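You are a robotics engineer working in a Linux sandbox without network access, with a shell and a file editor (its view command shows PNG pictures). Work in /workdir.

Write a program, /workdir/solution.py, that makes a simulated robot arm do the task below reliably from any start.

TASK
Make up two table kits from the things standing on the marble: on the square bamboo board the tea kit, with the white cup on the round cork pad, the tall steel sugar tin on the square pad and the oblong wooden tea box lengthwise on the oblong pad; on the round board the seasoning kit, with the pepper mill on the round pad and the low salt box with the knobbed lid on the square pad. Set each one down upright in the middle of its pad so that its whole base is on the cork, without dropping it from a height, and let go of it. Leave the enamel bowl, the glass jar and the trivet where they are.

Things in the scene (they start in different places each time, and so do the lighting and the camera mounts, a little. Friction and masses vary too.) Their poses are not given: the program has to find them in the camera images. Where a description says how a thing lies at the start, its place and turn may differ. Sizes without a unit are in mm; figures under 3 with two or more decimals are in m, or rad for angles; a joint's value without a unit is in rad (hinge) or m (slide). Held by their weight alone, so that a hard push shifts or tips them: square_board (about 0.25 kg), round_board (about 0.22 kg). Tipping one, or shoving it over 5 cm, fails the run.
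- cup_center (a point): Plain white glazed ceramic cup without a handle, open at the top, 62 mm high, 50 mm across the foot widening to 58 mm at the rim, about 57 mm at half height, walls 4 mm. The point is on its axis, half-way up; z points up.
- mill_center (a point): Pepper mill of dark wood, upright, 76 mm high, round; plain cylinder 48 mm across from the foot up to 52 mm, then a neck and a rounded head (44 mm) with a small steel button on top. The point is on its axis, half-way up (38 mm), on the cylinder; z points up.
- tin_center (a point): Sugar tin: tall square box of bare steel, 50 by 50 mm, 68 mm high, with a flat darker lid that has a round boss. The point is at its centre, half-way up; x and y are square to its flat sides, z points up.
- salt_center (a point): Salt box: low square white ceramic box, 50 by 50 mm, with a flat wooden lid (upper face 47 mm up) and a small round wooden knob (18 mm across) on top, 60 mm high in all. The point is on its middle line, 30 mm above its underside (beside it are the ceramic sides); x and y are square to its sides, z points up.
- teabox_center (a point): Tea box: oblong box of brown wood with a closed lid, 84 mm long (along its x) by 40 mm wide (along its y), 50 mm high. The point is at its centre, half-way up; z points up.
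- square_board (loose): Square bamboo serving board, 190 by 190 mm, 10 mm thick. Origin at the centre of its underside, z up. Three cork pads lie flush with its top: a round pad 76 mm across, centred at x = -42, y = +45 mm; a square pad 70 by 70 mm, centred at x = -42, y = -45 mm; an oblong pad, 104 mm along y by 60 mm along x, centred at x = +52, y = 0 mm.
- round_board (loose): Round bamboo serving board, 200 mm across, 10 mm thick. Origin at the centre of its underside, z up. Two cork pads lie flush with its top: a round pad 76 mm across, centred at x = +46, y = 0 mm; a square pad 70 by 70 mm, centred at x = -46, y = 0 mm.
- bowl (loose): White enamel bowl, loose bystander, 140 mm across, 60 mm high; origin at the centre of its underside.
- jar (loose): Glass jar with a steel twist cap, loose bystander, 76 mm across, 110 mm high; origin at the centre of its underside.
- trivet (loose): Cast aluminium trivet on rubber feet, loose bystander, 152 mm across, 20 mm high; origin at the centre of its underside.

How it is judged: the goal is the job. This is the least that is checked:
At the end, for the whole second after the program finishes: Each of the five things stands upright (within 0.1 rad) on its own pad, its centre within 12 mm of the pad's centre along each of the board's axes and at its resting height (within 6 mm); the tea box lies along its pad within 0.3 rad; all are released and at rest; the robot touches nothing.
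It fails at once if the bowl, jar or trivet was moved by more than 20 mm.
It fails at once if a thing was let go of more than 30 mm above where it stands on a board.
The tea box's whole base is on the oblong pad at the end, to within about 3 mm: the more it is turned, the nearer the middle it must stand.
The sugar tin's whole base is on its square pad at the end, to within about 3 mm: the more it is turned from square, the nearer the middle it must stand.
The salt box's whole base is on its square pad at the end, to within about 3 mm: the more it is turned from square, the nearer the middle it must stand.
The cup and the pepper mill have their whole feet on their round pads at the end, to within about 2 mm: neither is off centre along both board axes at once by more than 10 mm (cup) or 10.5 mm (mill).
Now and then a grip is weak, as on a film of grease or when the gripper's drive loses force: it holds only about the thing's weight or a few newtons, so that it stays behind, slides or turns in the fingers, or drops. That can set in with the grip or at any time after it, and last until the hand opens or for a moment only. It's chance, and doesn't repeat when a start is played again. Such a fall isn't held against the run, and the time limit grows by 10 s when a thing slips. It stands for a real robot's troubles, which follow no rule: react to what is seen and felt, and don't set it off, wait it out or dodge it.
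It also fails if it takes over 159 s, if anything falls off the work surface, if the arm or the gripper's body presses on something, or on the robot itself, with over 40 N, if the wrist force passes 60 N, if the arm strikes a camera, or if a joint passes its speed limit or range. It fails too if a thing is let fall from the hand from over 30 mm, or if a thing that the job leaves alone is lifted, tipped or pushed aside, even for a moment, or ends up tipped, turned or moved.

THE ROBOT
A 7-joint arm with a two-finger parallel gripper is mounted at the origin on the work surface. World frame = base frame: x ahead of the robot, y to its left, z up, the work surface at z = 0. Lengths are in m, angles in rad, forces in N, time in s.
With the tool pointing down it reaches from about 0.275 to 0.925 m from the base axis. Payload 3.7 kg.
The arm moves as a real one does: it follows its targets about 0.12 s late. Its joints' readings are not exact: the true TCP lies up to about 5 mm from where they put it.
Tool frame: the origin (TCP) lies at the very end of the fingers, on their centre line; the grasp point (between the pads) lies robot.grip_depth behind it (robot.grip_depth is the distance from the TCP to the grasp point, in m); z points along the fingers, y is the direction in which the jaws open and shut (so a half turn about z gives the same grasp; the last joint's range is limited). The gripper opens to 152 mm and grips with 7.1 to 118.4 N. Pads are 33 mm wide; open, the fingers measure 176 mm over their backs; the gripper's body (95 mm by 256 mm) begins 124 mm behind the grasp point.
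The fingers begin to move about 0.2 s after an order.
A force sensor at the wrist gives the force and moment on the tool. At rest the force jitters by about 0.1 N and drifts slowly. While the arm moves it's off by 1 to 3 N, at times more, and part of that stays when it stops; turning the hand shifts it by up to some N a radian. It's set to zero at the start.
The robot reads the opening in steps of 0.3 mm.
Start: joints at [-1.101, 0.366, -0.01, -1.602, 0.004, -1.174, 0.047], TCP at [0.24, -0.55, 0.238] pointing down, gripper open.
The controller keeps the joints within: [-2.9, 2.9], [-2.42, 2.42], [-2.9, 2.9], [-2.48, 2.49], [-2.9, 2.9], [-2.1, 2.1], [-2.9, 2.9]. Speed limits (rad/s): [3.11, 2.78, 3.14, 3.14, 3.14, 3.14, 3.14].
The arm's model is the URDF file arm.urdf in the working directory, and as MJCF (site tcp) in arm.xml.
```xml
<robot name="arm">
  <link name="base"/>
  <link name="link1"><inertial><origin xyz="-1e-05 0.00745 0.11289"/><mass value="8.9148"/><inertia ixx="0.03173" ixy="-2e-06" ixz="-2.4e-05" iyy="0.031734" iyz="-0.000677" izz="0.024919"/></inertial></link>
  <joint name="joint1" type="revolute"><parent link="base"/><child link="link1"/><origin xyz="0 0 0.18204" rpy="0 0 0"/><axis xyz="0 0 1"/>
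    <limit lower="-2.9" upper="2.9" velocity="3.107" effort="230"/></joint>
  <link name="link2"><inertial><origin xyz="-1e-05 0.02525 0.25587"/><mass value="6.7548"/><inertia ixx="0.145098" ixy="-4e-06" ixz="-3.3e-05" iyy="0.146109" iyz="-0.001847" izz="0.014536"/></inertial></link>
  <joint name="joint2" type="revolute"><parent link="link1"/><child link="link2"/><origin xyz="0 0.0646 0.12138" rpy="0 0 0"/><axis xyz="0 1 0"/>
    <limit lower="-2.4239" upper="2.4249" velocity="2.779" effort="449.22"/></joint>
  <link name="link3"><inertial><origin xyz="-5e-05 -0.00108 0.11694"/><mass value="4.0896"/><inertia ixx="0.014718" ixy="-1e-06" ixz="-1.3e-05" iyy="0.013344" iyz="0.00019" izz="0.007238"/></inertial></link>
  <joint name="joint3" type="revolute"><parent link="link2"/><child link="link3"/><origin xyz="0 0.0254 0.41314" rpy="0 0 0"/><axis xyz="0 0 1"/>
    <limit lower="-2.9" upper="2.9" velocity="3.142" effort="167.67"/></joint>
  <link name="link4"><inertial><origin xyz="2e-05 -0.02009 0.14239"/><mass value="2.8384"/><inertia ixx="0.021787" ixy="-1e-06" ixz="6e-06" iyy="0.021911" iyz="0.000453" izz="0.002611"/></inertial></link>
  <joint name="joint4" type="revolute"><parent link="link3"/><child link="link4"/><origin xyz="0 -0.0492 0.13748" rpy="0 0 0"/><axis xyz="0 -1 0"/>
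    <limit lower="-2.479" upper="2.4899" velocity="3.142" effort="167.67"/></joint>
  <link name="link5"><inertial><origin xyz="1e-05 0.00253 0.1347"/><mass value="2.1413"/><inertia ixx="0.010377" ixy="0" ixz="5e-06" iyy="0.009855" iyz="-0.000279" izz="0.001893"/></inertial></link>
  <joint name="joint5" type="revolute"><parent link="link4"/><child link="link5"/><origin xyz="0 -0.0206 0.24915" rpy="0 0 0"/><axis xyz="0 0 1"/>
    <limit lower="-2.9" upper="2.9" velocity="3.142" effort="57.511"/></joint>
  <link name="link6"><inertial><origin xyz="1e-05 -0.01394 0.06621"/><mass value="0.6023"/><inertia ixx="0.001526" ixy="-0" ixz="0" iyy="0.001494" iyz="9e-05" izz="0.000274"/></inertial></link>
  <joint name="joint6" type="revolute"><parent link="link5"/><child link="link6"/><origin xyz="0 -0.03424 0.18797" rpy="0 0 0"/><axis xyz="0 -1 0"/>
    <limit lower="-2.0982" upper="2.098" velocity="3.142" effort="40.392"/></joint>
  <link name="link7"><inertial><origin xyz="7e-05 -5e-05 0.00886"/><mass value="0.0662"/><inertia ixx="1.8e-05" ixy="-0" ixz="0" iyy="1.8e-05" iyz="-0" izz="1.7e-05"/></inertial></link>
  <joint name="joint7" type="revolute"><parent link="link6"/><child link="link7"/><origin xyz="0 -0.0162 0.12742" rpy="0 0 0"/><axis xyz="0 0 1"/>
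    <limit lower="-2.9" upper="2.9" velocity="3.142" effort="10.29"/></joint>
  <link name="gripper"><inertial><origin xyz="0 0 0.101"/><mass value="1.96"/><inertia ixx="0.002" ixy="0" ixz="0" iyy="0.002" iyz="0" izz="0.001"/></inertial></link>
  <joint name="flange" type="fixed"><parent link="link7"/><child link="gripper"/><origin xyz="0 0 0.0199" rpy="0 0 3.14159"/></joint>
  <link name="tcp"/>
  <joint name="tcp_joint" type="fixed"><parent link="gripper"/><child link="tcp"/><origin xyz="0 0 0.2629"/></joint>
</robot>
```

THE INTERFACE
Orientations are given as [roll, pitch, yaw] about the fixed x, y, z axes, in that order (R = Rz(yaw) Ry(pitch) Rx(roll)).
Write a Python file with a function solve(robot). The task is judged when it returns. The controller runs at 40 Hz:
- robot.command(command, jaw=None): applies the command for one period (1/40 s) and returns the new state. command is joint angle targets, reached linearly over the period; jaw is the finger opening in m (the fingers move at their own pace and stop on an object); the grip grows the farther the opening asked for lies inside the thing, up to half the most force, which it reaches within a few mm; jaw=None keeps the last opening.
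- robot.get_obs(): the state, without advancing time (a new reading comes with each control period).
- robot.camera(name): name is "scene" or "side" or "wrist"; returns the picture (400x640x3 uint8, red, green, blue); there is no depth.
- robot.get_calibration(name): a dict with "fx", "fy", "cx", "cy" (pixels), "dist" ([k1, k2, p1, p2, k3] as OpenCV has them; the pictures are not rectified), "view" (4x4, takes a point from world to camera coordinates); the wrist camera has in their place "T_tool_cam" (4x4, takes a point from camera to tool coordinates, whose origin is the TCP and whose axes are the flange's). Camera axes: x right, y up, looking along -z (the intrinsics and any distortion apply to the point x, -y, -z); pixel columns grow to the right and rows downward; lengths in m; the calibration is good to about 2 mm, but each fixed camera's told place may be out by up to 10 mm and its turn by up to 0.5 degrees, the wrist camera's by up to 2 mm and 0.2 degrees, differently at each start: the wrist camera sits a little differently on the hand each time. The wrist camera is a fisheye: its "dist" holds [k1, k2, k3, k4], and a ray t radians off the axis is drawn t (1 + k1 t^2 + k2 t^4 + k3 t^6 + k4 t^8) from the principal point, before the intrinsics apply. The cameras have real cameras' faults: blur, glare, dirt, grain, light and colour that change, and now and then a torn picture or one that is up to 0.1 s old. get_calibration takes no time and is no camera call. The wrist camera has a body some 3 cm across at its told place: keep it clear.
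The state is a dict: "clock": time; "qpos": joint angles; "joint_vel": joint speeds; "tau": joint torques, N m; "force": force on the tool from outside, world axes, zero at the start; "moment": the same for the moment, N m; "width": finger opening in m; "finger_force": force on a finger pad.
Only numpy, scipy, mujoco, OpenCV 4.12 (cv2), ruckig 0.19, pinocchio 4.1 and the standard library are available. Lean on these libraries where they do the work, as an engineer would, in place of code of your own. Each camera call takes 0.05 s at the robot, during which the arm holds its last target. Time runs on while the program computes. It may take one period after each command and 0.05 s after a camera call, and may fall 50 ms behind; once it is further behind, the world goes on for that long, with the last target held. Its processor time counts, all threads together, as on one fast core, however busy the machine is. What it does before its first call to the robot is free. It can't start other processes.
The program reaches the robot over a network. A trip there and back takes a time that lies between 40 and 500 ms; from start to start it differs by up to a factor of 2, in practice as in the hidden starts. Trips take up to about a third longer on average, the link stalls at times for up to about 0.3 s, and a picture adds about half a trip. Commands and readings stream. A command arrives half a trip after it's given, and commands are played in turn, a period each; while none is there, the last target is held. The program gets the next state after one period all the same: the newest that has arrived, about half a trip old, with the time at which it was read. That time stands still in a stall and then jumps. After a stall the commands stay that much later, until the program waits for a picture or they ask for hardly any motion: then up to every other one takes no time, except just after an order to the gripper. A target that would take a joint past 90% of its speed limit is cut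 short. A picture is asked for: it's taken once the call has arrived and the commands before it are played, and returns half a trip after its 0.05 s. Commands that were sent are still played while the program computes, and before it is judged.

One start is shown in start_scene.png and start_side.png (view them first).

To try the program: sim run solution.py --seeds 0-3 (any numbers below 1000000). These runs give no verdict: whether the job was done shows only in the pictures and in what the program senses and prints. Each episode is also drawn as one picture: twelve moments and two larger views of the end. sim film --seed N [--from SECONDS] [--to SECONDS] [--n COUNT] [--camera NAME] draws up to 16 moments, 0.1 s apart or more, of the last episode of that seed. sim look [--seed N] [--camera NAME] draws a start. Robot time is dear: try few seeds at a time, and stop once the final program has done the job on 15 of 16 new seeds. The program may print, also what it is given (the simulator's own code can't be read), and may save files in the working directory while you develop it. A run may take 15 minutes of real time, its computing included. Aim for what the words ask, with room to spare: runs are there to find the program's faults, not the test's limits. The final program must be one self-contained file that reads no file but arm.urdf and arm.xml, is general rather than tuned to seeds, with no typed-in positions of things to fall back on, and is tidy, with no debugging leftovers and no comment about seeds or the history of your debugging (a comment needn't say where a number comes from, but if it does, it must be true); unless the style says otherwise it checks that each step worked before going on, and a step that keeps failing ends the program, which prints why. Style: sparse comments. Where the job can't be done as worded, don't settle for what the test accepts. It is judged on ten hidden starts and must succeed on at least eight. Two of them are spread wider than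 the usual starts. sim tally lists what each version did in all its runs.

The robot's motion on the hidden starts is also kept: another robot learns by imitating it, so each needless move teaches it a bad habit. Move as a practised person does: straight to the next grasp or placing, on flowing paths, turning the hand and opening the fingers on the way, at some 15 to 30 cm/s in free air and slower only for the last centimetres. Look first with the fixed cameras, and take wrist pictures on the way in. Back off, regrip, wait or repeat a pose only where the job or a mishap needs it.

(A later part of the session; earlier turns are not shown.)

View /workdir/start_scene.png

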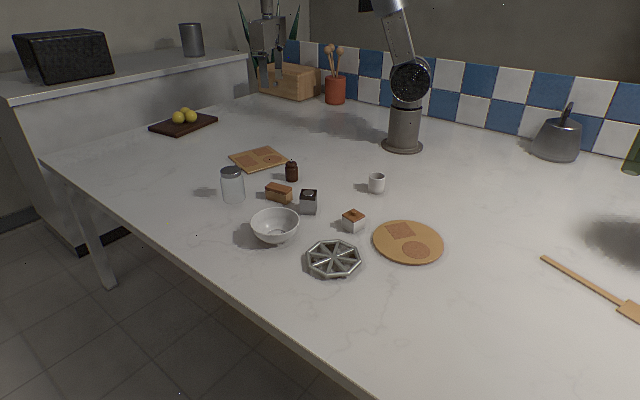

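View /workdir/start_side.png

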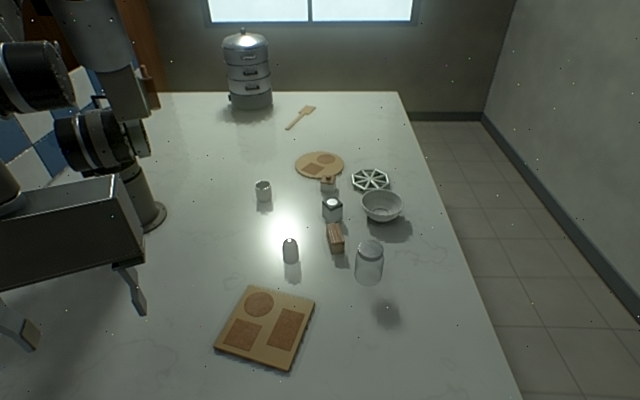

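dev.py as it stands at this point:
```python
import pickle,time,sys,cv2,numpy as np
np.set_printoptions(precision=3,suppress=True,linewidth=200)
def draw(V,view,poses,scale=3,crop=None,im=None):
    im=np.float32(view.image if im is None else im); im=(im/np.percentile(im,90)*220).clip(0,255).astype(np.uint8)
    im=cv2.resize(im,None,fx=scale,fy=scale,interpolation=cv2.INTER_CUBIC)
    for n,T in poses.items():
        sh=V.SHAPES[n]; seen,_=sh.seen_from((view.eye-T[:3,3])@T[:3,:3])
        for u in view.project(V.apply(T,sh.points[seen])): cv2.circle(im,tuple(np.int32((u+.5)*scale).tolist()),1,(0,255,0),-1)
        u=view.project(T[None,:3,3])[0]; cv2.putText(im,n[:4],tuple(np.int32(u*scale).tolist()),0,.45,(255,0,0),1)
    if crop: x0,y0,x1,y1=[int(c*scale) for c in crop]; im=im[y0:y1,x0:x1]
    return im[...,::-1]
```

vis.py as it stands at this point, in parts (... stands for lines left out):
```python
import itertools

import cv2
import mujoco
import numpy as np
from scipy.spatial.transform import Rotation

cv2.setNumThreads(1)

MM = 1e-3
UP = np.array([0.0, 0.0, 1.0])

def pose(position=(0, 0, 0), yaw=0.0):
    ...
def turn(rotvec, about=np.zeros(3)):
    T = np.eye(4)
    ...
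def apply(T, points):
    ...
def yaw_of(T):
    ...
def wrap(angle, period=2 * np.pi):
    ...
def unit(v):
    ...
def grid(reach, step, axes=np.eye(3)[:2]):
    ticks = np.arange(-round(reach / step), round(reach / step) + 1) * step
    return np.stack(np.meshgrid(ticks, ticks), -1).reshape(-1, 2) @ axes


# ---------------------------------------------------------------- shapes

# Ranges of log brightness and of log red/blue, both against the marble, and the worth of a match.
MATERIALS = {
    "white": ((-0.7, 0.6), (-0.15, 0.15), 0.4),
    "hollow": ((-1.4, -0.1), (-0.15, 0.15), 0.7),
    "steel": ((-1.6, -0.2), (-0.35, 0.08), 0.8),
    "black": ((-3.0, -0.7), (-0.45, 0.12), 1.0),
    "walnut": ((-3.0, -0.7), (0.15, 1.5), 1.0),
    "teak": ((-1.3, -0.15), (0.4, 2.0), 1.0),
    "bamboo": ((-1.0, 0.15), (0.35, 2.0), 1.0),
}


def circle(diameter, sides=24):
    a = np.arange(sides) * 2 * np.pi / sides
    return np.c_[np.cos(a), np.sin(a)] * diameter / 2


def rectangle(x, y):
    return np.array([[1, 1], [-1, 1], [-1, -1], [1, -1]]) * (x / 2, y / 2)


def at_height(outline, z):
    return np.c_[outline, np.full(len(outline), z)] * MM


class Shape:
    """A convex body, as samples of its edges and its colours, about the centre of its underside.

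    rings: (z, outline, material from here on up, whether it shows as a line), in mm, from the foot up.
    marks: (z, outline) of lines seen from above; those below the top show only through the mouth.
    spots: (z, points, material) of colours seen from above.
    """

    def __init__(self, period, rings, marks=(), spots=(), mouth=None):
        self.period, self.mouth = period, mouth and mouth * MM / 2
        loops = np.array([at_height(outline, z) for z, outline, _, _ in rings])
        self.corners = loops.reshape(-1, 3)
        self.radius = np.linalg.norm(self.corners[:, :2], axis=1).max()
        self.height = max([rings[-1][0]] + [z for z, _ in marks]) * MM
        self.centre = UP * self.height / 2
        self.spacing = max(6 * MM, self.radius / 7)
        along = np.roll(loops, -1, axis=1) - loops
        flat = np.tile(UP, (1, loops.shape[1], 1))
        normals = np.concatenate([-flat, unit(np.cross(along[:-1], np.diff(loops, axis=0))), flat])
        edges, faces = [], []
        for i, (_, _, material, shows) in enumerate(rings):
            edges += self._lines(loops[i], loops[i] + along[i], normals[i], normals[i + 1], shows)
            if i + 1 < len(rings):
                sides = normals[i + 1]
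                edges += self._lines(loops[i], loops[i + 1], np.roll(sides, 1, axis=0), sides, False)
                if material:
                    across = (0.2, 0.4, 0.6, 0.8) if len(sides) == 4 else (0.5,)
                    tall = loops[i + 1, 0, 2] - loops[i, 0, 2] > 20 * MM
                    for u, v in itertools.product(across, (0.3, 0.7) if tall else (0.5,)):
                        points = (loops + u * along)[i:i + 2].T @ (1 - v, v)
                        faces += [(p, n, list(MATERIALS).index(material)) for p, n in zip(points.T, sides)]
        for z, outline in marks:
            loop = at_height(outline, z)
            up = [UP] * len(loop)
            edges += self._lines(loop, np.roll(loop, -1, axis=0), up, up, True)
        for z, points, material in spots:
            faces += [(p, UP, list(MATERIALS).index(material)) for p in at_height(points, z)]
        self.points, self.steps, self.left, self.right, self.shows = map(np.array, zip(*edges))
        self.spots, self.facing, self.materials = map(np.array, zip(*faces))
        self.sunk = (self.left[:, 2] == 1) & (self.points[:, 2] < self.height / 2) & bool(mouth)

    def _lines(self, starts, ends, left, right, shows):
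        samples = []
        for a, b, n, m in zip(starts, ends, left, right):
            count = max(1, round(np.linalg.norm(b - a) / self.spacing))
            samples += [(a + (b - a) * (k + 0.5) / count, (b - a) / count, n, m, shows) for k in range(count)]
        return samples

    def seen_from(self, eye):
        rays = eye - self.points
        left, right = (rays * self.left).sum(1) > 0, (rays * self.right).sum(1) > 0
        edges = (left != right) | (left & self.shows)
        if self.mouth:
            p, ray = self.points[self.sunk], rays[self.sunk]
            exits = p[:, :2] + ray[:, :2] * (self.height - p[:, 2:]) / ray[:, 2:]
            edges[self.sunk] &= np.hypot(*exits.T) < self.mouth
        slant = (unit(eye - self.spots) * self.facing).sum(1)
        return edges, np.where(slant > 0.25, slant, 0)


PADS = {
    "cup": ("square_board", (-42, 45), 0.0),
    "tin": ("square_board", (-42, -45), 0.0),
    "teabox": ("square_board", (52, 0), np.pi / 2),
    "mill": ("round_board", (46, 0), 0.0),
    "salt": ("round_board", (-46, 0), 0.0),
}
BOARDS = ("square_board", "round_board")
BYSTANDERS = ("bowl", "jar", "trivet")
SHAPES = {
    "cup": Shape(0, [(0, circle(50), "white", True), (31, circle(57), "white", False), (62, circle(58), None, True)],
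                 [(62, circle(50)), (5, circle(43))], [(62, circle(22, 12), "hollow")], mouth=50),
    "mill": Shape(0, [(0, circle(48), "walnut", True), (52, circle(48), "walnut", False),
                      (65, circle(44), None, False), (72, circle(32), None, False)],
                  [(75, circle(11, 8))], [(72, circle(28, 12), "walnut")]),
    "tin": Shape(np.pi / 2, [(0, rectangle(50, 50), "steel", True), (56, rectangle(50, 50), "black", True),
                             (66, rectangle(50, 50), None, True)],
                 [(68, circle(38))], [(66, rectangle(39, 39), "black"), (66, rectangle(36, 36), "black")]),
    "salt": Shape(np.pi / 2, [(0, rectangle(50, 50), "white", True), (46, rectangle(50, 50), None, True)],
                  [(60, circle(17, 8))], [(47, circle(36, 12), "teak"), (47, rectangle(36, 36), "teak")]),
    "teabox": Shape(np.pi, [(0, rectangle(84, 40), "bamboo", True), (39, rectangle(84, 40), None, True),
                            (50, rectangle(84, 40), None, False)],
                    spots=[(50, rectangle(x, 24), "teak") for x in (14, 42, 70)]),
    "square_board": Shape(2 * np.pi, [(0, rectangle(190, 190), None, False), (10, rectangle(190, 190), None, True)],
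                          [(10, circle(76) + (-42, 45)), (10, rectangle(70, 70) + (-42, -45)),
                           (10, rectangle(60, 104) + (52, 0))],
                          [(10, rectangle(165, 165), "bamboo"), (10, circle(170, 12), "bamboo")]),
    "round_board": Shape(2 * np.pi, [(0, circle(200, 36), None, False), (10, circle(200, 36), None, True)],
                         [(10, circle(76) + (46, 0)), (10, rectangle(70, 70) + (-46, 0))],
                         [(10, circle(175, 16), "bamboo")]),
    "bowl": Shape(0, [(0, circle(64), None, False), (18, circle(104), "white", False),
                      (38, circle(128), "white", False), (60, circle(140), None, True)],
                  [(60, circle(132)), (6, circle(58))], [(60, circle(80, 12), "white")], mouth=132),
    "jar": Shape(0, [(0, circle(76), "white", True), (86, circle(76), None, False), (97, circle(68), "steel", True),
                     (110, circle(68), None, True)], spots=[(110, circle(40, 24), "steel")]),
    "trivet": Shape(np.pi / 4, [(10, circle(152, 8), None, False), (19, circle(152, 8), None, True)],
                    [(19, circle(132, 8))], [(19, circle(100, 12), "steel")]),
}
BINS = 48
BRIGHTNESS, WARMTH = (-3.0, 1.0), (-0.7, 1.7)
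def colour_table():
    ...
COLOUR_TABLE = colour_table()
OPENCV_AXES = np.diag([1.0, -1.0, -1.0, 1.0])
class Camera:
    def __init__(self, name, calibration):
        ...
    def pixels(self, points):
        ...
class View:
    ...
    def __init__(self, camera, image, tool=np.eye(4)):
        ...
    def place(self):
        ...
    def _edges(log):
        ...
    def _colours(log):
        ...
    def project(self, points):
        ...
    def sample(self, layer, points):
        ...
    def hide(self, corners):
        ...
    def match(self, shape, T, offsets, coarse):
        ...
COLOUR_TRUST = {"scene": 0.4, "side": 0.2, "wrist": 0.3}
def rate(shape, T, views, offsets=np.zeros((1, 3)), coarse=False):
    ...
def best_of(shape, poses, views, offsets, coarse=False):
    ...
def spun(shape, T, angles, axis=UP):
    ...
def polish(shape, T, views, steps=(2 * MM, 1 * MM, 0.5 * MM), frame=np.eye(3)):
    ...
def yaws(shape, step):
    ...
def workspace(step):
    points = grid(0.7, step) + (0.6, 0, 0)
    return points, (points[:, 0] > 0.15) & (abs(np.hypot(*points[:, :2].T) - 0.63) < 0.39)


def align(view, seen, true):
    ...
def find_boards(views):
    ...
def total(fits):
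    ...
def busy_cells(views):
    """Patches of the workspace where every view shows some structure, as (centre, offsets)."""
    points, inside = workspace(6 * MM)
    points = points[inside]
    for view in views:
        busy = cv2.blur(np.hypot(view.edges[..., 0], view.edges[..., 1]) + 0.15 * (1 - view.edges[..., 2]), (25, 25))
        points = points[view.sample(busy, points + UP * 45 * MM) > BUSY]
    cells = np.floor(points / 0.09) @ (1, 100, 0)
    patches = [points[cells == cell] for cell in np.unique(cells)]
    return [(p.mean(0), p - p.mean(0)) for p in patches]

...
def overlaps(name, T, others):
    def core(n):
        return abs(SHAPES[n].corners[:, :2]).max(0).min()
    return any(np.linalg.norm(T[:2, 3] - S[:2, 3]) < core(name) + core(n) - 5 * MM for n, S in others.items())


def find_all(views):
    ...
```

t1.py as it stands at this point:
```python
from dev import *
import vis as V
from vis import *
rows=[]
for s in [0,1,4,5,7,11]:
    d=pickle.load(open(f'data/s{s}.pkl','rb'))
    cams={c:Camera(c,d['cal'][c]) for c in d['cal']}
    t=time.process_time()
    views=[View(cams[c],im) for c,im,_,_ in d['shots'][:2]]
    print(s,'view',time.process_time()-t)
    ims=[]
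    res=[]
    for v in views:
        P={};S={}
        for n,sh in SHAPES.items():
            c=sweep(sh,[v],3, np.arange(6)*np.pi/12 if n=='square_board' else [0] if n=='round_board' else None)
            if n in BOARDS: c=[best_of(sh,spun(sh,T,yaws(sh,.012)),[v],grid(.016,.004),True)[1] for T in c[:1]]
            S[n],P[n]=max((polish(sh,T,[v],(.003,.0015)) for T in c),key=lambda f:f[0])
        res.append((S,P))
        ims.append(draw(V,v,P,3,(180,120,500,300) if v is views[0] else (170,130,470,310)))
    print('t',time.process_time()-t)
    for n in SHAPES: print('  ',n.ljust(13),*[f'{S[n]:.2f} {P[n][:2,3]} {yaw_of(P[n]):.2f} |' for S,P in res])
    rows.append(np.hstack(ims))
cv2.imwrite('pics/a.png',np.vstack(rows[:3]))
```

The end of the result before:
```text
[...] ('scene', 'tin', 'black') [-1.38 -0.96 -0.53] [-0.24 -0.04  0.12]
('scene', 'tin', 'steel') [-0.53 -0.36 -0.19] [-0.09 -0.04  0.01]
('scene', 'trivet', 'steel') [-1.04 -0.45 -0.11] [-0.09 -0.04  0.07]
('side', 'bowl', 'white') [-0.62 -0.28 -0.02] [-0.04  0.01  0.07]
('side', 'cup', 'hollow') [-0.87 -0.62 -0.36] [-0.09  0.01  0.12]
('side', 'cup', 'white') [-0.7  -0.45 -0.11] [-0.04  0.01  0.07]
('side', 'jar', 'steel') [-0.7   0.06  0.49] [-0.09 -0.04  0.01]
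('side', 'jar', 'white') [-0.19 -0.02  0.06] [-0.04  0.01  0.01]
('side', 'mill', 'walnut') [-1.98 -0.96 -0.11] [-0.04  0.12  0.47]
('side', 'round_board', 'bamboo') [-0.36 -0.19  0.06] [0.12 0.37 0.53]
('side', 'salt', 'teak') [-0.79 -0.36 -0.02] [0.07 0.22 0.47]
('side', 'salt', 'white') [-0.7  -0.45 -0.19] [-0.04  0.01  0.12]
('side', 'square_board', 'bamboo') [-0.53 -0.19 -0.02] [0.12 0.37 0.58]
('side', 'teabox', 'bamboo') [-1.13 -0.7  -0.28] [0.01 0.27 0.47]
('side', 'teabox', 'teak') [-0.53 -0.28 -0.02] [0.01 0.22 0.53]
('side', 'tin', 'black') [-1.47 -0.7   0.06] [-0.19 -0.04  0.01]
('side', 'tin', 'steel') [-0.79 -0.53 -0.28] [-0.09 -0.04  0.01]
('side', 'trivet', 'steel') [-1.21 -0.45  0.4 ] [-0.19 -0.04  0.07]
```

```bash
cd /workdir; python3 - <<'E'
s=open('vis.py').read()
a=s.index('    "white": (('); b=s.index('}\n\n\ndef circle')
s=s[:a]+'''    "white": ((-0.6, 0.6), (-0.12, 0.14), 0.4),
    "hollow": ((-1.2, -0.05), (-0.12, 0.14), 0.7),
    "steel": ((-1.3, -0.2), (-0.35, 0.08), 0.8),
    "black": ((-3.0, -0.6), (-0.45, 0.12), 1.0),
    "walnut": ((-3.0, -0.65), (0.14, 1.5), 1.0),
    "teak": ((-1.0, -0.2), (0.33, 2.0), 1.0),
    "bamboo": ((-0.9, 0.15), (0.3, 2.0), 1.0),
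'''+s[b:]
s=s.replace('''[(19, circle(132, 8))], [(19''','''[(19, rectangle(120, 8) @ pose(yaw=k * np.pi / 4)[:2, :2]) for k in range(4)]
                    + [(19, circle(132, 8))], [(19''')
s=s.replace('''        busy = cv2.blur(np.hypot(view.edges[..., 0], view.edges[..., 1]) + 0.15 * (1 - view.edges[..., 2]), (25, 25))
        points = points[view.sample(busy, points + UP * 45 * MM) > BUSY]''','''        busy = cv2.blur((view.edges[..., :2] ** 2).sum(2), (25, 25))
        points = points[view.sample(busy, points + UP * 40 * MM) > 0.07]''').replace("\nBUSY=0.11\n","\n")
s=s.replace("grid(0.7, step) + (0.6, 0, 0)","grid(0.62, step) + (0.6, 0, 0)").replace("points / 0.09","points / 0.1")
s+='''

def hand_parts(width):
    """Corners of the boxes that make up the fingers and the gripper's body, in the tool frame."""
    parts = [list(itertools.product((-47.5, 47.5), (-128, 128), (-135, -230)))]
    levels = ((0, 0, 12), (-42, 0, 13), (-75, 6, 25), (-122, 6, 25), (-123, 5, 52), (-135, 5, 52))
    for side, pair in itertools.product((-1, 1), zip(levels, levels[1:])):
        parts.append([(x, side * (width / MM / 2 + y), z) for z, *ys in pair for y in ys for x in (-16.5, 16.5)])
    return np.array(parts) * MM


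def locate(shape, T, views, reach):
    turns = np.arange(-2, 3) * 5 * MM / shape.radius if shape.period or abs(T[2, 2]) < 0.9 else (0,)
    _, T = best_of(shape, spun(shape, T, turns), views, grid(reach, 3 * MM), coarse=True)
    return polish(shape, T, views)
'''
open('vis.py','w').write(s)
E
cat > t4.py <<'E'
from dev import *
import vis as V
from vis import *
ims=[]
for s in [0,1,4,5,7,11]:
    d=pickle.load(open(f'data/s{s}.pkl','rb'))
    cams={c:Camera(c,d['cal'][c]) for c in d['cal']}
    t=time.process_time();F=find_all([View(cams[c],im) for c,im,_,_ in d['shots'][:2]]);print(s,time.process_time()-t)
    R={n:[] for n in SHAPES}
    for i,(c,im,T,w) in enumerate(d['shots']):
        if c!='wrist': continue
        v=View(cams[c],im,T)
        for p in hand_parts(w)[1:]: v.hide(apply(T,p))
        P={}
        for n,sh in SHAPES.items():
            if np.linalg.norm(F[n][1][:2,3]-v.eye[:2])<.25 and v.match(sh,F[n][1],np.zeros((1,3)),False)[1][0]>.55:
                sc,P[n]=locate(sh,F[n][1],[v],.021); R[n].append(f'{sc:.2f} {((P[n]-F[n][1])[:2,3]*1000).round(1)} {yaw_of(P[n])-yaw_of(F[n][1]):.2f} |')
        if i==8 and s in (0,1,4,5): 
            im=v.image.copy(); im[v.edges[...,2]==0,2]+=30; ims.append(draw(V,v,P,2.2,(90,0,520,288),im))
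    for n in R: print('  ',n[:6].ljust(6),*R[n])
cv2.imwrite('pics/a.png',np.vstack([np.hstack(ims[:2]),np.hstack(ims[2:])]))
E
export OPENBLAS_NUM_THREADS=1; python3 t4.py
```

View /workdir/pics/a.png

```text
0 1.31905855
   cup    0.65 [10.   6.5] 0.00 | 0.59 [11.5  6.5] 0.00 |
   mill   0.91 [8.  5.5] 0.00 | 0.89 [11.   7.5] 0.00 | 0.89 [7.5 5.5] 0.00 | 0.80 [8.5 2. ] 0.00 |
   tin    0.95 [9.5 4. ] 0.02 | 1.04 [11.5  5.5] 0.04 | 0.95 [11.5  6. ] 0.02 | 1.06 [11.  4.] 0.04 |
   salt   0.80 [10.  2.] 0.10 |
   teabox 0.96 [9.5 8. ] 0.02 | 1.01 [11.5 11. ] 0.02 | 1.02 [9. 9.] 0.03 | 0.95 [9. 8.] 0.02 |
   square 1.02 [9.  7.5] 0.01 |
   round_ 1.07 [11.5  5. ] 0.03 | 1.05 [13.  6.] 0.02 |
   bowl  
   jar   
   trivet 0.52 [ 5.5 -4. ] -0.05 | 0.52 [5.5 2.5] -0.06 |
1 1.3181710789999999
   cup    0.54 [-9.  1.] 0.00 | 0.50 [-6.  0.] 0.00 |
   mill   0.85 [-15.   -1.5] 0.00 | 0.91 [-11.   4.] 0.00 | 0.88 [-11.   4.] 0.00 |
   tin    0.94 [-8.5  4. ] 0.02 | 0.71 [-6.5  7. ] 0.02 | 0.83 [-9.  4.] -0.01 | 0.86 [-10.    3.5] -0.02 |
   salt   0.85 [-13.   5.] 0.02 | 0.86 [-10.   7.] 0.02 | 0.85 [-13.    5.5] 0.02 | 0.68 [-16.    2.5] 0.06 |
   teabox 0.85 [-12.   0.] -0.02 | 0.82 [-10.    1.5] 0.02 | 0.81 [-10.5   5.5] 0.00 | 0.94 [-9.5  2.5] -0.02 |
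   square 0.92 [-7.5 -0.5] 0.01 |
   round_ 1.03 [-8.5 10.5] -0.02 |
   bowl  
   jar   
   trivet
4 1.2937920800000002
   cup    0.63 [11.5 11.5] 0.00 | 0.59 [11. 12.] 0.00 | 0.58 [12.5 13. ] 0.00 | 0.55 [13. 14.] 0.00 |
   mill   0.74 [9.  6.5] 0.00 | 0.85 [11.5 12. ] 0.00 | 0.80 [ 9.5 12.5] 0.00 | 0.71 [9. 7.] 0.00 |
   tin    1.04 [13.  10.5] -0.02 | 0.97 [15.5 16. ] -0.02 | 1.03 [12.  10.5] 0.00 | 0.91 [11.5 10. ] -0.02 |
   salt   0.83 [9.  7.5] 0.00 | 0.77 [10.  10.5] -0.02 |
   teabox 0.76 [8. 6.] 0.04 | 0.91 [11.5 11. ] 0.08 | 0.83 [7.  6.5] 0.06 |
   square 0.73 [12.5 11. ] 0.04 | 0.82 [9.5 6. ] 0.02 |
   round_ 1.05 [12.   7.5] 0.01 |
   bowl  
   jar   
   trivet
5 1.109824829
   cup    0.71 [7.5 9.5] 0.00 | 0.65 [ 9.  11.5] 0.00 | 0.70 [ 7. 10.] 0.00 | 0.60 [7. 7.] 0.00 |
   mill   0.86 [10.   9.5] 0.00 |
   tin    0.86 [7. 6.] 0.00 | 0.94 [7.5 6.5] 0.00 |
   salt   0.81 [6.  6.5] 0.00 | 0.78 [6.5 8. ] -0.02 | 0.79 [ 8. 11.] 0.02 | 0.81 [6.  6.5] 0.00 |
   teabox 1.04 [5.5 4.5] 0.05 | 0.93 [7.5 8. ] 0.05 | 0.93 [3. 5.] 0.03 | 0.88 [6.5 5. ] 0.03 |
   square 0.98 [9.  4.5] 0.02 |
   round_ 0.91 [8.5 8.5] -0.03 | 0.90 [4.5 4.5] -0.02 |
   bowl   0.56 [7. 6.] 0.00 | 0.53 [8. 8.] 0.00 |
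   jar   
   trivet 0.48 [-9.   2.5] 0.00 |
7 1.3304272900000003
   cup    0.61 [ 6. -2.] 0.00 | 0.59 [ 7. -5.] 0.00 | 0.61 [8.  0.5] 0.00 | 0.65 [ 7.5 -0.5] 0.00 |
   mill   0.86 [ 7. -1.] 0.00 | 0.89 [10.5  1.5] 0.00 | 0.88 [8.5 0. ] 0.00 | 0.81 [ 5.  -1.5] 0.00 |
   tin    0.75 [ 9.  -0.5] -0.12 | 0.85 [10.5  0.5] -0.08 | 0.84 [ 8. -1.] -0.12 |
   salt   0.87 [ 9.5 -5. ] -0.02 | 0.81 [11.5 -3.5] -0.06 |
   teabox 0.80 [ 8.  -4.5] 0.05 | 1.06 [10.   0.5] 0.05 | 0.80 [ 7.  -4.5] 0.08 |
   square 1.04 [11. -4.] 0.01 |
   round_ 1.09 [8.  1.5] 0.02 |
   bowl   0.53 [9.5 0.5] 0.00 | 0.57 [11.5  2. ] 0.00 |
   jar   
   trivet
11 1.17774657
   cup    0.67 [1.5 3.5] 0.00 | 0.61 [2. 3.] 0.00 | 0.56 [2. 6.] 0.00 | 0.70 [2.5 6. ] 0.00 |
   mill   0.74 [ 0.5 -1.5] 0.00 | 0.93 [2.5 3.5] 0.00 | 0.92 [4. 4.] 0.00 |
   tin    1.02 [2.5 2. ] 0.00 | 0.88 [4.5 4. ] 0.02 | 0.97 [2.5 3. ] 0.00 | 0.97 [2.  1.5] -0.02 |
   salt   0.85 [2.  2.5] 0.00 | 0.77 [5. 6.] 0.02 | 0.79 [1.5 3. ] 0.02 | 0.78 [ 2.5 -1. ] 0.00 |
   teabox 0.83 [0.5 4. ] 0.00 | 0.92 [2.  7.5] 0.02 | 0.83 [-1.  5.] -0.02 |
   square 1.07 [2.5 5.5] 0.00 |
   round_ 1.02 [3. 2.] -0.01 |
   bowl  
   jar    0.68 [2.  3.5] 0.00 |
   trivet 0.50 [-3.   7.5] 0.16 | 0.51 [-3.5  1. ] -0.05 |
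```

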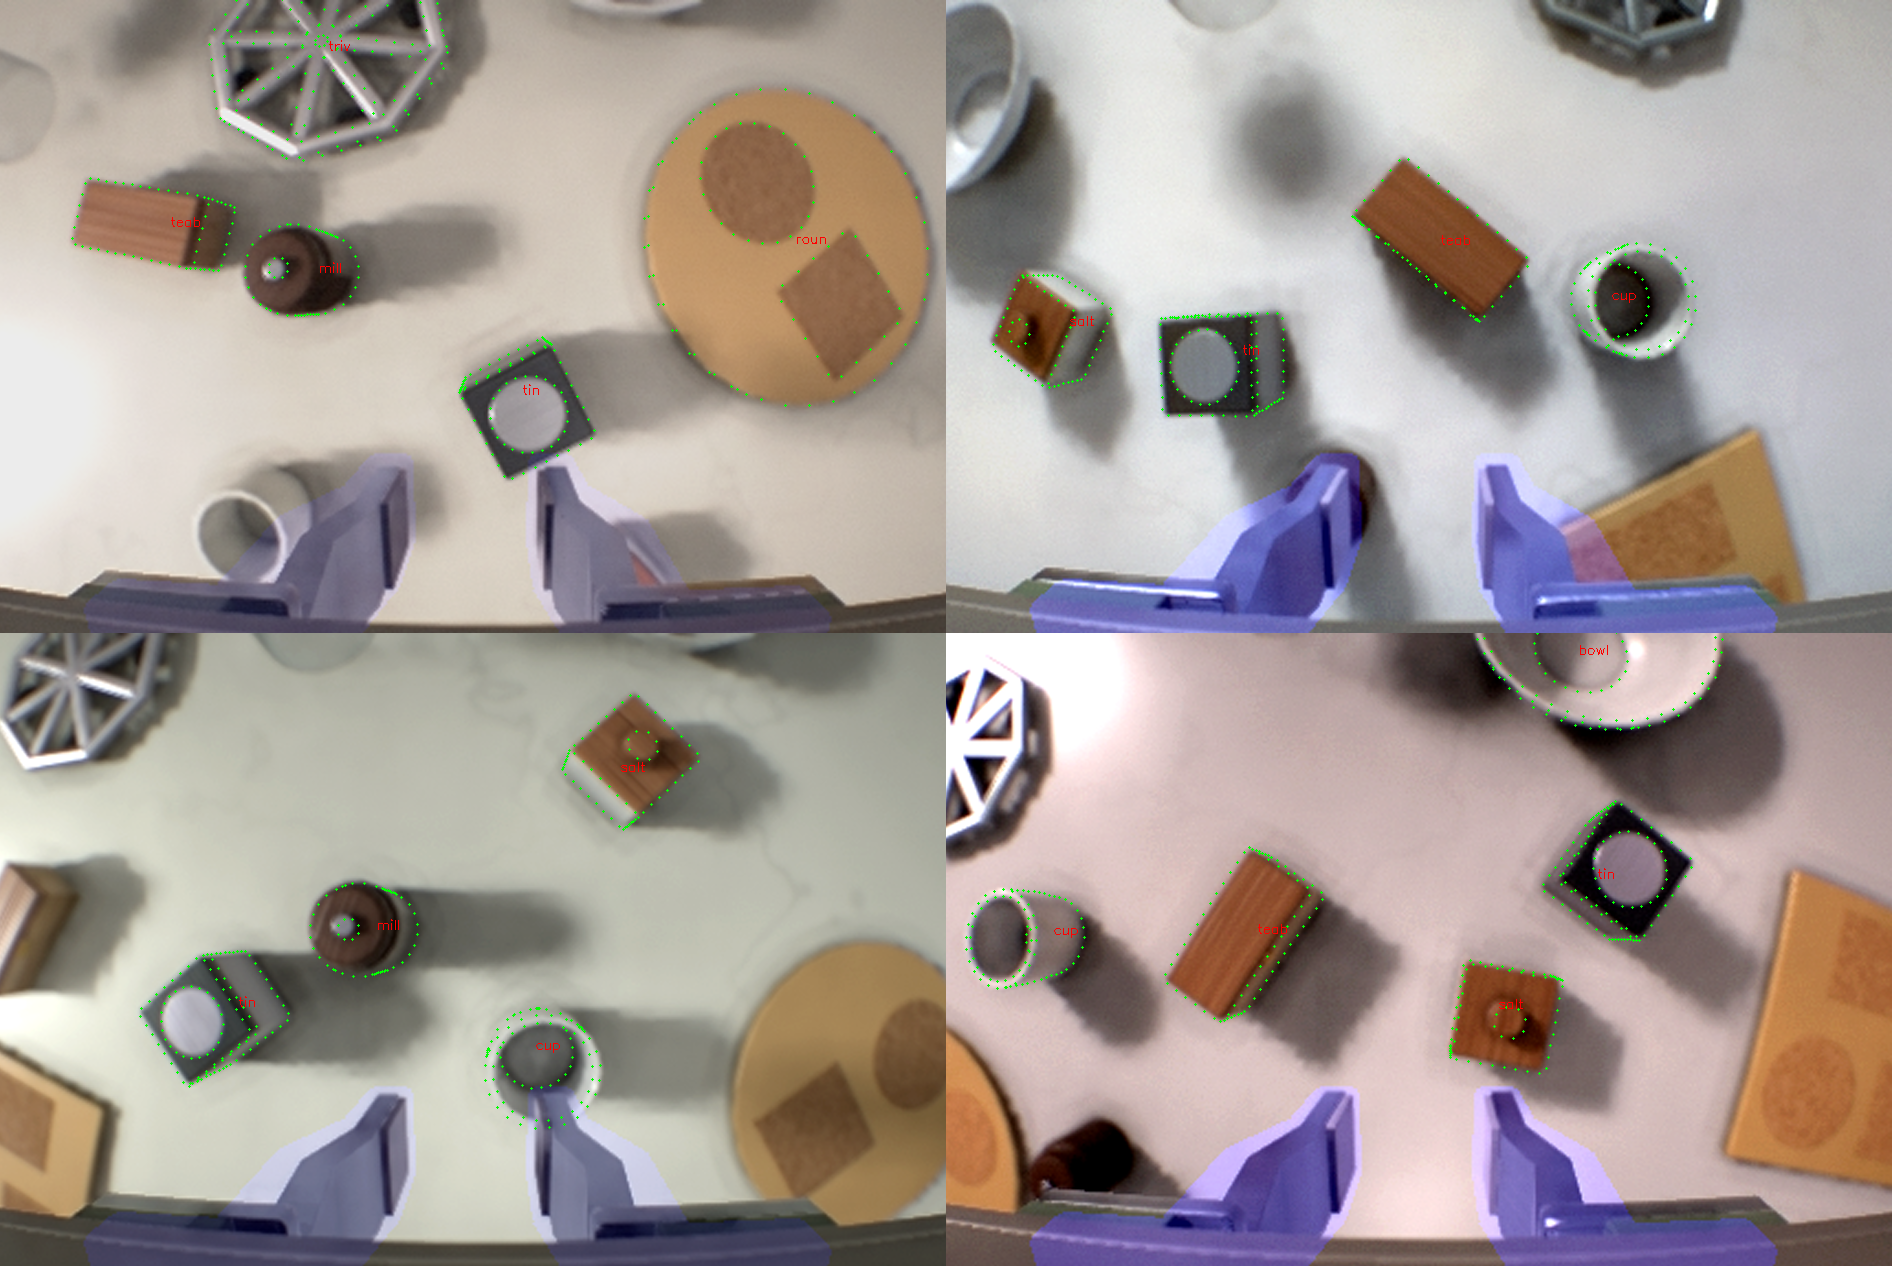

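```bash
cd /workdir; python3 - <<'E'
s=open('vis.py').read()
s=s.replace("circle(152, 8)","circle(160, 8)").replace("circle(132, 8)","circle(140, 8)")
s=s.replace("(-75, 6, 25), (-122, 6, 25)","(-75, 5, 22), (-122, 5, 22)")
s=s.replace('''        self.centre = UP * self.height / 2
''','''        self.centre = UP * self.height / 2
        self.half = np.append(abs(self.corners[:, :2]).max(0), self.height / 2)
        self.boxy = loops.shape[1] == 4
''')
s=s.replace('''    def seen_from(''','''    def distance(self, T, points):
        local = abs((points - T[:3, 3]) @ T[:3, :3] - self.centre)
        if not self.boxy:
            local[..., 0], local[..., 1] = np.hypot(local[..., 0], local[..., 1]), 0
        beyond = local - self.half
        return np.linalg.norm(beyond.clip(min=0), axis=-1) + beyond.max(-1).clip(max=0)

    def seen_from(''')
s=s.replace('''    def core(n):
        return abs(SHAPES[n].corners[:, :2]).max(0).min()
    return any(np.linalg.norm(T[:2, 3] - S[:2, 3]) < core(name) + core(n) - 5 * MM for n, S in others.items())''',
'''    return any(np.linalg.norm(T[:2, 3] - S[:2, 3]) < SHAPES[name].half[1] + SHAPES[n].half[1] - 5 * MM
               for n, S in others.items())''')
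s=s.replace("from scipy","from ruckig import ControlInterface, InputParameter, OutputParameter, Result, Ruckig\nfrom scipy.interpolate import interp1d\nfrom scipy")
open('vis.py','w').write(s)
E
cat > job.py <<'E'


# ---------------------------------------------------------------- motion

PERIOD = 1 / 40
FAST, CREEP = 0.28, 0.012
MAX_OPENING = 152 * MM
METRIC = np.array([1, 1, 1, 0.17, 0.4])


class Trouble(Exception):
    pass


def tool_pose(hand):
    """A hand is (x, y, z, yaw, tilt); it tilts about the line between its jaws."""
    return pose(hand[:3], hand[3]) @ turn((0, hand[4], 0)) @ HALF_TURN


def hand_at(tool):
    bearing = np.arctan2(tool[1, 3], tool[0, 3])
    yaw = bearing + wrap(np.arctan2(tool[0, 1], -tool[1, 1]) - bearing)
    return np.array([*tool[:3, 3], yaw, np.arctan2(-tool[2, 0], -tool[2, 2])])


def raised(hand, by):
    return hand + (0, 0, by, 0, 0)


def arch(start, end, height):
    """Up to the height, across and down, with rounded corners."""
    a, b = (raised(hand, max(0, height - hand[2])) for hand in (start, end))
    corner = (b - a) * min(0.5, 0.11 / (np.linalg.norm((b - a) * METRIC) + 1e-9))
    t = np.linspace(0, 1, 40)[:, None]
    up = a + (start - a) * (1 - t) ** 3 + corner * t ** 3
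    down = b - corner * (1 - t) ** 3 + (end - b) * t ** 3
    return np.concatenate([up, np.linspace(up[-1], down[0], 60), down])


class Arm:
    def __init__(self, robot):
        self.robot = robot
        self.model = mujoco.MjModel.from_xml_path("arm.xml")
        self.data = mujoco.MjData(self.model)
        self.state = robot.get_obs()
        self.q = np.array(self.state["qpos"])
        self.hand = hand_at(self.tool())
        self.jaw = MAX_OPENING

    def forward(self, q):
        self.data.qpos[:] = q
        mujoco.mj_kinematics(self.model, self.data)
        T = pose(self.data.site("tcp").xpos)
        T[:3, :3] = self.data.site("tcp").xmat.reshape(3, 3)
        return T

    def inverse(self, hand, q):
        """Joint angles near q, with the third joint left as it is; None if there are none."""
        goal, jacobian = tool_pose(hand), np.zeros((6, 7))
        for _ in range(30):
            T = self.forward(q)
            error = np.append(goal[:3, 3] - T[:3, 3], Rotation.from_matrix(goal[:3, :3] @ T[:3, :3].T).as_rotvec())
            if abs(error).max() < 2e-5:
                return q if (abs(q) < abs(self.model.jnt_range).min(1) - 0.04).all() else None
            mujoco.mj_comPos(self.model, self.data)
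            mujoco.mj_jacSite(self.model, self.data, jacobian[:3], jacobian[3:], self.model.site("tcp").id)
            jacobian[:, 2] = 0
            change = np.linalg.lstsq(jacobian, error, rcond=1e-4)[0]
            q = q + change / max(1, abs(change).max() / 0.3)
        return None

    def tool(self):
        return self.forward(self.state["qpos"])

    def step(self, hand):
        q = self.inverse(hand, self.q)
        if q is None or abs(q - self.q).max() > 2.5 * PERIOD:
            raise Trouble("the arm cannot follow its path")
        self.hand, self.q = hand, q
        self.state = self.robot.command(q, self.jaw)

    def wait(self, seconds, until=lambda: False):
        for _ in range(round(seconds / PERIOD)):
            self.step(self.hand)
            if until():
                return True
        return False

    def follow(self, path, speed=FAST, until=lambda: False, jaw=None, end_speed=0.0):
        """Run along the path, setting the jaws on the way. Brakes and returns True once `until` holds."""
        lengths = np.append(0, np.cumsum(np.linalg.norm(np.diff(path, axis=0) * METRIC, axis=1) + 1e-9))
        along = interp1d(lengths, path, axis=0)
        timing, now, after = Ruckig(1, PERIOD), InputParameter(1), OutputParameter(1)
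        now.target_position, now.target_velocity = [lengths[-1]], [end_speed]
        now.max_velocity, now.max_acceleration, now.max_jerk = [speed], [0.7], [4.0]
        stopped, result = False, Result.Working
        while result == Result.Working:
            result = timing.update(now, after)
            after.pass_to_input(now)
            done = np.clip(after.new_position[0], 0, lengths[-1])
            if jaw is not None and done > min(0.08, lengths[-1] / 2):
                self.jaw = jaw
            self.step(along(done))
            if not stopped and until():
                stopped = True
                now.control_interface, now.target_velocity = ControlInterface.Velocity, [0.0]
                now.max_acceleration, now.max_jerk = [2.0], [30.0]
        return stopped


# ---------------------------------------------------------------- the job

GRIP_HEIGHT = {"cup": 42 * MM, "mill": 38 * MM, "tin": 38 * MM, "salt": 29 * MM, "teabox": 29 * MM}
BOARD_TOP = 10 * MM
GOOD_MATCH = 0.4


def hand_points(width):
    body = grid(1, 0.5, np.diag([47.5, 128, 0])[:2] * MM) - UP * 135 * MM
    fingers = np.unique(hand_parts(width)[1:].reshape(-1, 3), axis=0)
    return np.concatenate([body, fingers, fingers[fingers[:, 0] > 0] * (0, 1, 1)])


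class Job:
    def __init__(self, robot):
        self.robot, self.arm = robot, Arm(robot)
        self.cameras = {name: Camera(name, robot.get_calibration(name)) for name in COLOUR_TRUST}
        self.poses = {}
        self.anchored = False
        self.held = self.in_hand = self.grip_width = None

    def say(self, text):
        print(f"{self.arm.state['clock']:6.1f} s  {text}")

    def pad(self, name):
        board, (x, y), yaw = PADS[name]
        return self.poses[board] @ pose((x * MM, y * MM, BOARD_TOP), yaw)

    def misplacement(self, name):
        local = np.linalg.inv(self.pad(name)) @ self.poses[name]
        return local[:2, 3], wrap(yaw_of(local), SHAPES[name].period) if SHAPES[name].period else 0.0

    def gap(self, points, skip=None):
        return np.min([SHAPES[n].distance(T, points).min(-1) for n, T in self.poses.items() if n != skip], axis=0)

    def view(self, camera):
        image = self.robot.camera(camera)
        self.arm.state = self.robot.get_obs()
        tool = self.arm.tool()
        view = View(self.cameras[camera], image, tool)
        for part in hand_parts(self.arm.state["width"])[view.camera.fisheye:]:
            view.hide(apply(tool, part))
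        return view

    def survey(self):
        found = find_all([self.view("scene"), self.view("side")])
        self.poses = {name: T for name, (_, T) in found.items()}
        self.say(str({n: round(float(s), 2) for n, (s, _) in found.items()}))

    def in_sight(self, view):
        return [n for n, T in self.poses.items() if n != self.held and np.hypot(*(T[:2, 3] - view.eye[:2])) < 0.22
                and view.match(SHAPES[n], T, np.zeros((1, 3)), False)[1][0] > 0.6]

    def anchor(self, view):
        """Shift the fixed cameras, and all they found, to where the wrist camera sees it."""
        offsets = grid(39 * MM, 3 * MM)
        scores = sum(rate(SHAPES[n], self.poses[n], [view], offsets, coarse=True) for n in self.in_sight(view))
        shift = pose(offsets[np.argmax(scores)])
        self.poses = {n: shift @ T for n, T in self.poses.items()}
        for name in ("scene", "side"):
            self.cameras[name].mount = shift @ self.cameras[name].mount
        self.anchored = True

    def update(self, name, view, reach):
        score, T = locate(SHAPES[name], self.poses[name], [view], reach)
        self.say(f"   {name} {score:.2f} {((T - self.poses[name])[:2, 3] / MM).round(1)}")
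        if score > GOOD_MATCH:
            self.poses[name] = T
        return score > GOOD_MATCH

    def grasps(self, name):
        """Ways to take the thing, as (hand, width)."""
        shape, T = SHAPES[name], self.poses[name]
        point = apply(T, UP * GRIP_HEIGHT[name])
        first, count = (yaw_of(T), 4) if shape.boxy else (self.arm.hand[3], 24)
        for yaw in first + np.arange(count) * 2 * np.pi / count:
            tool = tool_pose((*point, yaw, 0)) @ pose(UP * self.robot.grip_depth)
            yield hand_at(tool), np.ptp(apply(T, shape.corners) @ tool[:3, 1])

    def effort(self, hand, gap):
        twist = abs(hand[3] - np.arctan2(hand[1], hand[0]))
        return abs(hand[3] - self.arm.hand[3]) + 2 * max(0, twist - 1.4) ** 2 + 100 * (twist > 2.7) + crowding(gap)

    def best_grasp(self, name):
        options = []
        for hand, width in self.grasps(name):
            for spare, cost in ((22 * MM, 0), (13 * MM, 0.8)):
                gap = self.gap(apply(tool_pose(hand), hand_points(width + spare)), name)
                options.append((self.effort(hand, gap) + cost + 25 * width, hand, width, width + spare, gap))
        return min(options, key=lambda option: option[0])[1:]

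    def best_placing(self):
        shape, pad = SHAPES[self.held], self.pad(self.held)
        if shape.boxy:
            angles = np.arange(0, 6.2, shape.period)
        else:
            angles = yaw_of(tool_pose(self.arm.hand) @ self.in_hand) - yaw_of(pad) + np.arange(24) * np.pi / 12
        points = hand_points(self.grip_width + 16 * MM)
        tools = [pad @ pose(yaw=a) @ np.linalg.inv(self.in_hand) for a in angles]
        return hand_at(min(tools, key=lambda T: self.effort(hand_at(T), self.gap(apply(T, points), self.held))))

    def order(self, names):
        """The order with the least travel, the most room for the fingers and the fewest lifts over things."""
        spot, pad = {n: self.poses[n][:3, 3] for n in names}, {n: self.pad(n)[:3, 3] for n in names}
        gaps = {}
        for n in names:
            points = np.array([apply(tool_pose(hand), hand_points(width + 22 * MM)) for hand, width in self.grasps(n)])
            gaps[n] = {m: SHAPES[m].distance(T, points).min(-1) for m, T in self.poses.items() if m != n}

        @functools.cache
        def cost(n, done):
            line = np.linspace(spot[n], pad[n], 20)
            others = [pad[m] if m in done else spot[m] for m in names if m != n]
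            lifts = sum(np.linalg.norm(line - other, axis=1).min() < 0.075 for other in others)
            room = np.min([gap for m, gap in gaps[n].items() if m not in done], axis=0).max()
            return 0.12 * lifts + 0.2 * crowding(room)

        def length(order):
            starts = [self.arm.hand[:3]] + [pad[n] for n in order]
            return sum(np.linalg.norm(starts[i] - spot[n]) + cost(n, frozenset(order[:i])) for i, n in enumerate(order))
        return min(itertools.permutations(names), key=length)

    def route(self, end, opening, rise):
        """The lowest arch on which the hand and its load keep clear of everything."""
        start = self.arm.hand
        points = hand_points(opening)
        if self.held:
            points = np.concatenate([points, apply(self.in_hand, SHAPES[self.held].points[::3])])
        for height in np.arange(max(min(start[2], end[2]), end[2]) + rise, 0.3, 0.012):
            path = arch(start, end, height)
            gaps = self.gap(np.array([apply(tool_pose(hand), points) for hand in path[[*range(0, 140, 4), -1]]]), self.held)
            need = np.full(len(gaps), 18 * MM)
            for i in (0, -1):
                away = np.linalg.norm((path[[*range(0, 140, 4), -1]] - path[i])[:, :2], axis=1)
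                need = np.minimum(need, gaps[i] - 2 * MM + 0.3 * away)
            if (gaps > need).all():
                break
        self.say(f"route {height:.3f}")
        return path

    def pick(self, name):
        arm = self.arm
        hand, width, opening, _ = self.best_grasp(name)
        doubt = 0 if self.anchored else 30 * MM
        hover = raised(hand, apply(self.poses[name], SHAPES[name].points)[:, 2].max() + 25 * MM + doubt - hand[2])
        while self.gap(apply(tool_pose(hover), hand_points(opening + doubt))) < 20 * MM + doubt:
            hover = raised(hover, 5 * MM)
        arm.follow(self.route(hover, arm.state["width"], 25 * MM), jaw=opening + doubt)
        arm.wait(0.1)
        view = self.view("wrist")
        if not self.anchored:
            self.anchor(view)
        for other in self.in_sight(view):
            if other != name:
                self.update(other, view, 9 * MM)
        if not self.update(name, view, 15 * MM):
            raise Trouble("it is not where it was seen")
        hand, width, arm.jaw, gap = self.best_grasp(name)
        self.say(f"pick {name} {hand.round(3)} gap {gap:.3f}")
        arm.follow(arch(arm.hand, hand, arm.hand[2]), 0.15)
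        arm.jaw = width - 10 * MM
        if not arm.wait(1.2, lambda: arm.state["finger_force"] > 20):
            self.say("WEAK")
        self.grip_width = width
        self.held, self.in_hand = name, np.linalg.inv(tool_pose(hand)) @ self.poses[name]

    def place(self):
        arm, name = self.arm, self.held
        shape = SHAPES[name]
        hand = self.best_placing()
        arm.follow(self.route(raised(hand, 20 * MM), self.grip_width, 12 * MM))
        arm.wait(0.1)
        view = self.view("wrist")
        score, T = polish(shape, view.carrier @ self.in_hand, [view])
        seen = np.linalg.inv(view.carrier) @ T
        self.say(f"in hand {score:.2f} {((seen - self.in_hand)[:3, 3] / MM).round(1)} {arm.state['width']:.4f} {arm.state['finger_force']:.1f}")
        if score > GOOD_MATCH:
            self.in_hand[:2, 3] = seen[:2, 3]
        view.hide(apply(T, shape.corners))
        self.update(PADS[name][0], view, 18 * MM)
        hand = self.best_placing()
        arm.follow(arch(arm.hand, raised(hand, 4 * MM), arm.hand[2]), 0.06, end_speed=CREEP)
        rest = arm.state["force"][2]
        while arm.hand[2] > hand[2] - 8 * MM and arm.state["force"][2] < rest + 3:
            arm.step(raised(arm.hand, -CREEP * PERIOD))
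        self.say(f"contact {(arm.tool()[2, 3] - hand[2]) / MM:.1f} cmd {(arm.hand[2] - hand[2]) / MM:.1f}")
        arm.jaw = self.grip_width + 16 * MM
        arm.wait(1.0, lambda: arm.state["width"] > self.grip_width + 3 * MM)
        self.held = None
        T = tool_pose(hand) @ self.in_hand
        self.poses[name] = pose((*T[:2, 3], BOARD_TOP), yaw_of(T))
        view = self.view("wrist")
        self.update(name, view, 9 * MM)
        view.hide(apply(self.poses[name], shape.corners))
        self.update(PADS[name][0], view, 6 * MM)
        offset, angle = self.misplacement(name)
        self.say(f"PLACED {name} {(offset / MM).round(1)} {angle:.3f}")

    def run(self):
        self.survey()
        for name in self.order(list(PADS)):
            self.pick(name)
            self.place()
        self.arm.follow([self.arm.hand, raised(self.arm.hand, 0.08)])


def crowding(gap):
    return (max(0, 16 * MM - gap) / (6 * MM)) ** 2


def solve(robot):
    Job(robot).run()
E
sed -i 's/OPENCV_AXES/HALF_TURN/g; s/^import itertools/import functools\nimport itertools/' vis.py
cat > rec.py <<'E'


import pickle as _pk, time as _t
_solve = solve
class _Rec:
    def __init__(s, r):
        s.r=r; s.grip_depth=r.grip_depth; s.d={'cal':{},'shots':[],'log':[]}
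    def get_obs(s): return s.r.get_obs()
    def get_calibration(s,n): s.d['cal'][n]=s.r.get_calibration(n); return s.d['cal'][n]
    def command(s,q,jaw=None): o=s.r.command(q,jaw); s.d['log'].append((np.array(q),jaw,o)); return o
    def camera(s,n): im=s.r.camera(n); s.d['shots'].append((n,im,s.r.get_obs(),len(s.d['log']))); return im
def solve(robot):
    r=_Rec(robot)
    try: _solve(r)
    finally: _pk.dump(r.d,open('data/new_%d.pkl'%(_t.time()*1000),'wb'))
E
cat > go.sh <<'E'
#!/bin/bash
cat vis.py job.py > solution.py; cat solution.py $EXTRA rec.py > trial.py
for s in "$@"; do sim run trial.py --seeds $s; mv data/new_*.pkl data/r$s.pkl; done
E
chmod +x go.sh; time ./go.sh 0
```

```text
seed 0: ran (41.78 s, 1.22 s of it while the program computed)
  peaks (forces smoothed over 0.04 s; joint_speed as a share of its limit): {'wrist_N': 26.24, 'joint_speed': 0.4}
  printed:
       0.2 s  {'square_board': 0.83, 'round_board': 0.79, 'mill': 0.65, 'teabox': 0.64, 'tin': 0.63, 'jar': 0.62, 'salt': 0.58, 'bowl': 0.56, 'cup': 0.53, 'trivet': 0.48}
       0.2 s  route 0.140
       3.8 s     round_board 0.94 [1.5 1. ]
       3.8 s     tin 0.90 [-1.5  1. ]
       3.8 s     salt 0.92 [-1.  -0.5]
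       3.8 s  pick salt [ 0.429 -0.178  0.018 -0.842 -0.   ] gap 0.046
       5.3 s  route 0.059
       7.1 s  in hand 1.00 [-0.3  0.4  0. ] 0.0499 59.0
       7.1 s     round_board 0.92 [-2.5 -2. ]
       8.2 s  contact -0.7 cmd -2.9
       8.6 s     salt 0.98 [0. 0.]
       8.6 s     round_board 0.84 [-1.5  2. ]
       8.6 s  PLACED salt [-0.2 -1.1] -0.009
       8.6 s  route 0.112
      11.1 s     mill 0.81 [-4.5  2. ]
      11.1 s     teabox 0.98 [-2.5  5.5]
      11.1 s     tin 0.97 [1.5 0.5]
      11.1 s     cup 0.73 [-1.5  2.5]
      11.1 s  pick cup [ 0.472  0.034  0.031 -0.883 -0.   ] gap 0.081
      12.3 s  route 0.072
      14.8 s  in hand 0.76 [-0.3  0.4  0. ] 0.0572 59.2
      14.8 s     square_board 0.87 [-4.   1.5]
      15.9 s  contact -0.8 cmd -2.9
      16.3 s     cup 0.80 [ 0.5 -0.5]
      16.3 s     square_board 0.91 [ 0.  -1.5]
      16.3 s  PLACED cup [-0.5  0.6] 0.000
      16.3 s  route 0.100
      18.8 s     mill 0.83 [ 2.5 -2.5]
      18.8 s     trivet 0.67 [-3.5  1.5]
      18.8 s     teabox 0.97 [ 2. -2.]
      18.8 s  pick teabox [ 0.654  0.096  0.018 -1.844 -0.   ] gap 0.022
      20.0 s  route 0.059
      23.0 s  in hand 0.83 [-2.4  0.7  0. ] 0.0399 59.2
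      23.0 s     square_board 0.68 [ 0.5 -1.5]
      24.1 s  contact -0.9 cmd -3.2
      24.5 s     teabox 0.85 [2. 5.]
      24.5 s     square_board 0.61 [ 1. -2.]
      24.5 s  PLACED teabox [7.5 2.4] 0.033
      24.5 s  route 0.125
      27.3 s     trivet 0.63 [-0.5 -6. ]
      27.3 s     mill 0.86 [-1.  -3.5]
      27.3 s  pick mill [ 0.615 -0.006  0.026  1.1   -0.   ] gap 0.016
      28.6 s  route 0.068
      30.5 s  in hand 0.87 [ 1.6 -0.2 -0. ] 0.0472 59.2
      30.5 s     round_board 0.81 [ 3.  -4.5]
      31.7 s  contact -0.9 cmd -3.2
      32.1 s     mill 0.86 [0.  0.5]
      32.1 s     round_board 0.76 [-0.5  0. ]
      32.1 s  PLACED mill [ 0.7 -0.6] 0.000
      32.1 s  route 0.118
      34.0 s     round_board 0.85 [0.  3.5]
      34.0 s     mill 0.97 [1.  2.5]
      34.0 s     tin 1.00 [-1.  -3.5]
      34.0 s  pick tin [ 0.541 -0.126  0.026  0.481 -0.   ] gap 0.050
      35.3 s  route 0.068
      38.0 s  in hand 0.83 [ 0. -0. -0.] 0.0497 59.2
      38.0 s     square_board 0.81 [-0.5  1.5]
      39.1 s  contact -0.8 cmd -3.2
      39.6 s     tin 0.90 [ 0.5 -1. ]
      39.6 s     square_board 0.74 [-1.  -0.5]
      39.6 s  PLACED tin [1.8 0. ] 0.006
seed 0 drawn, picture: /workdir/pics/film_8_0.png
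1 run

real	0m45.265s
user	0m0.037s
sys	0m0.025s
```

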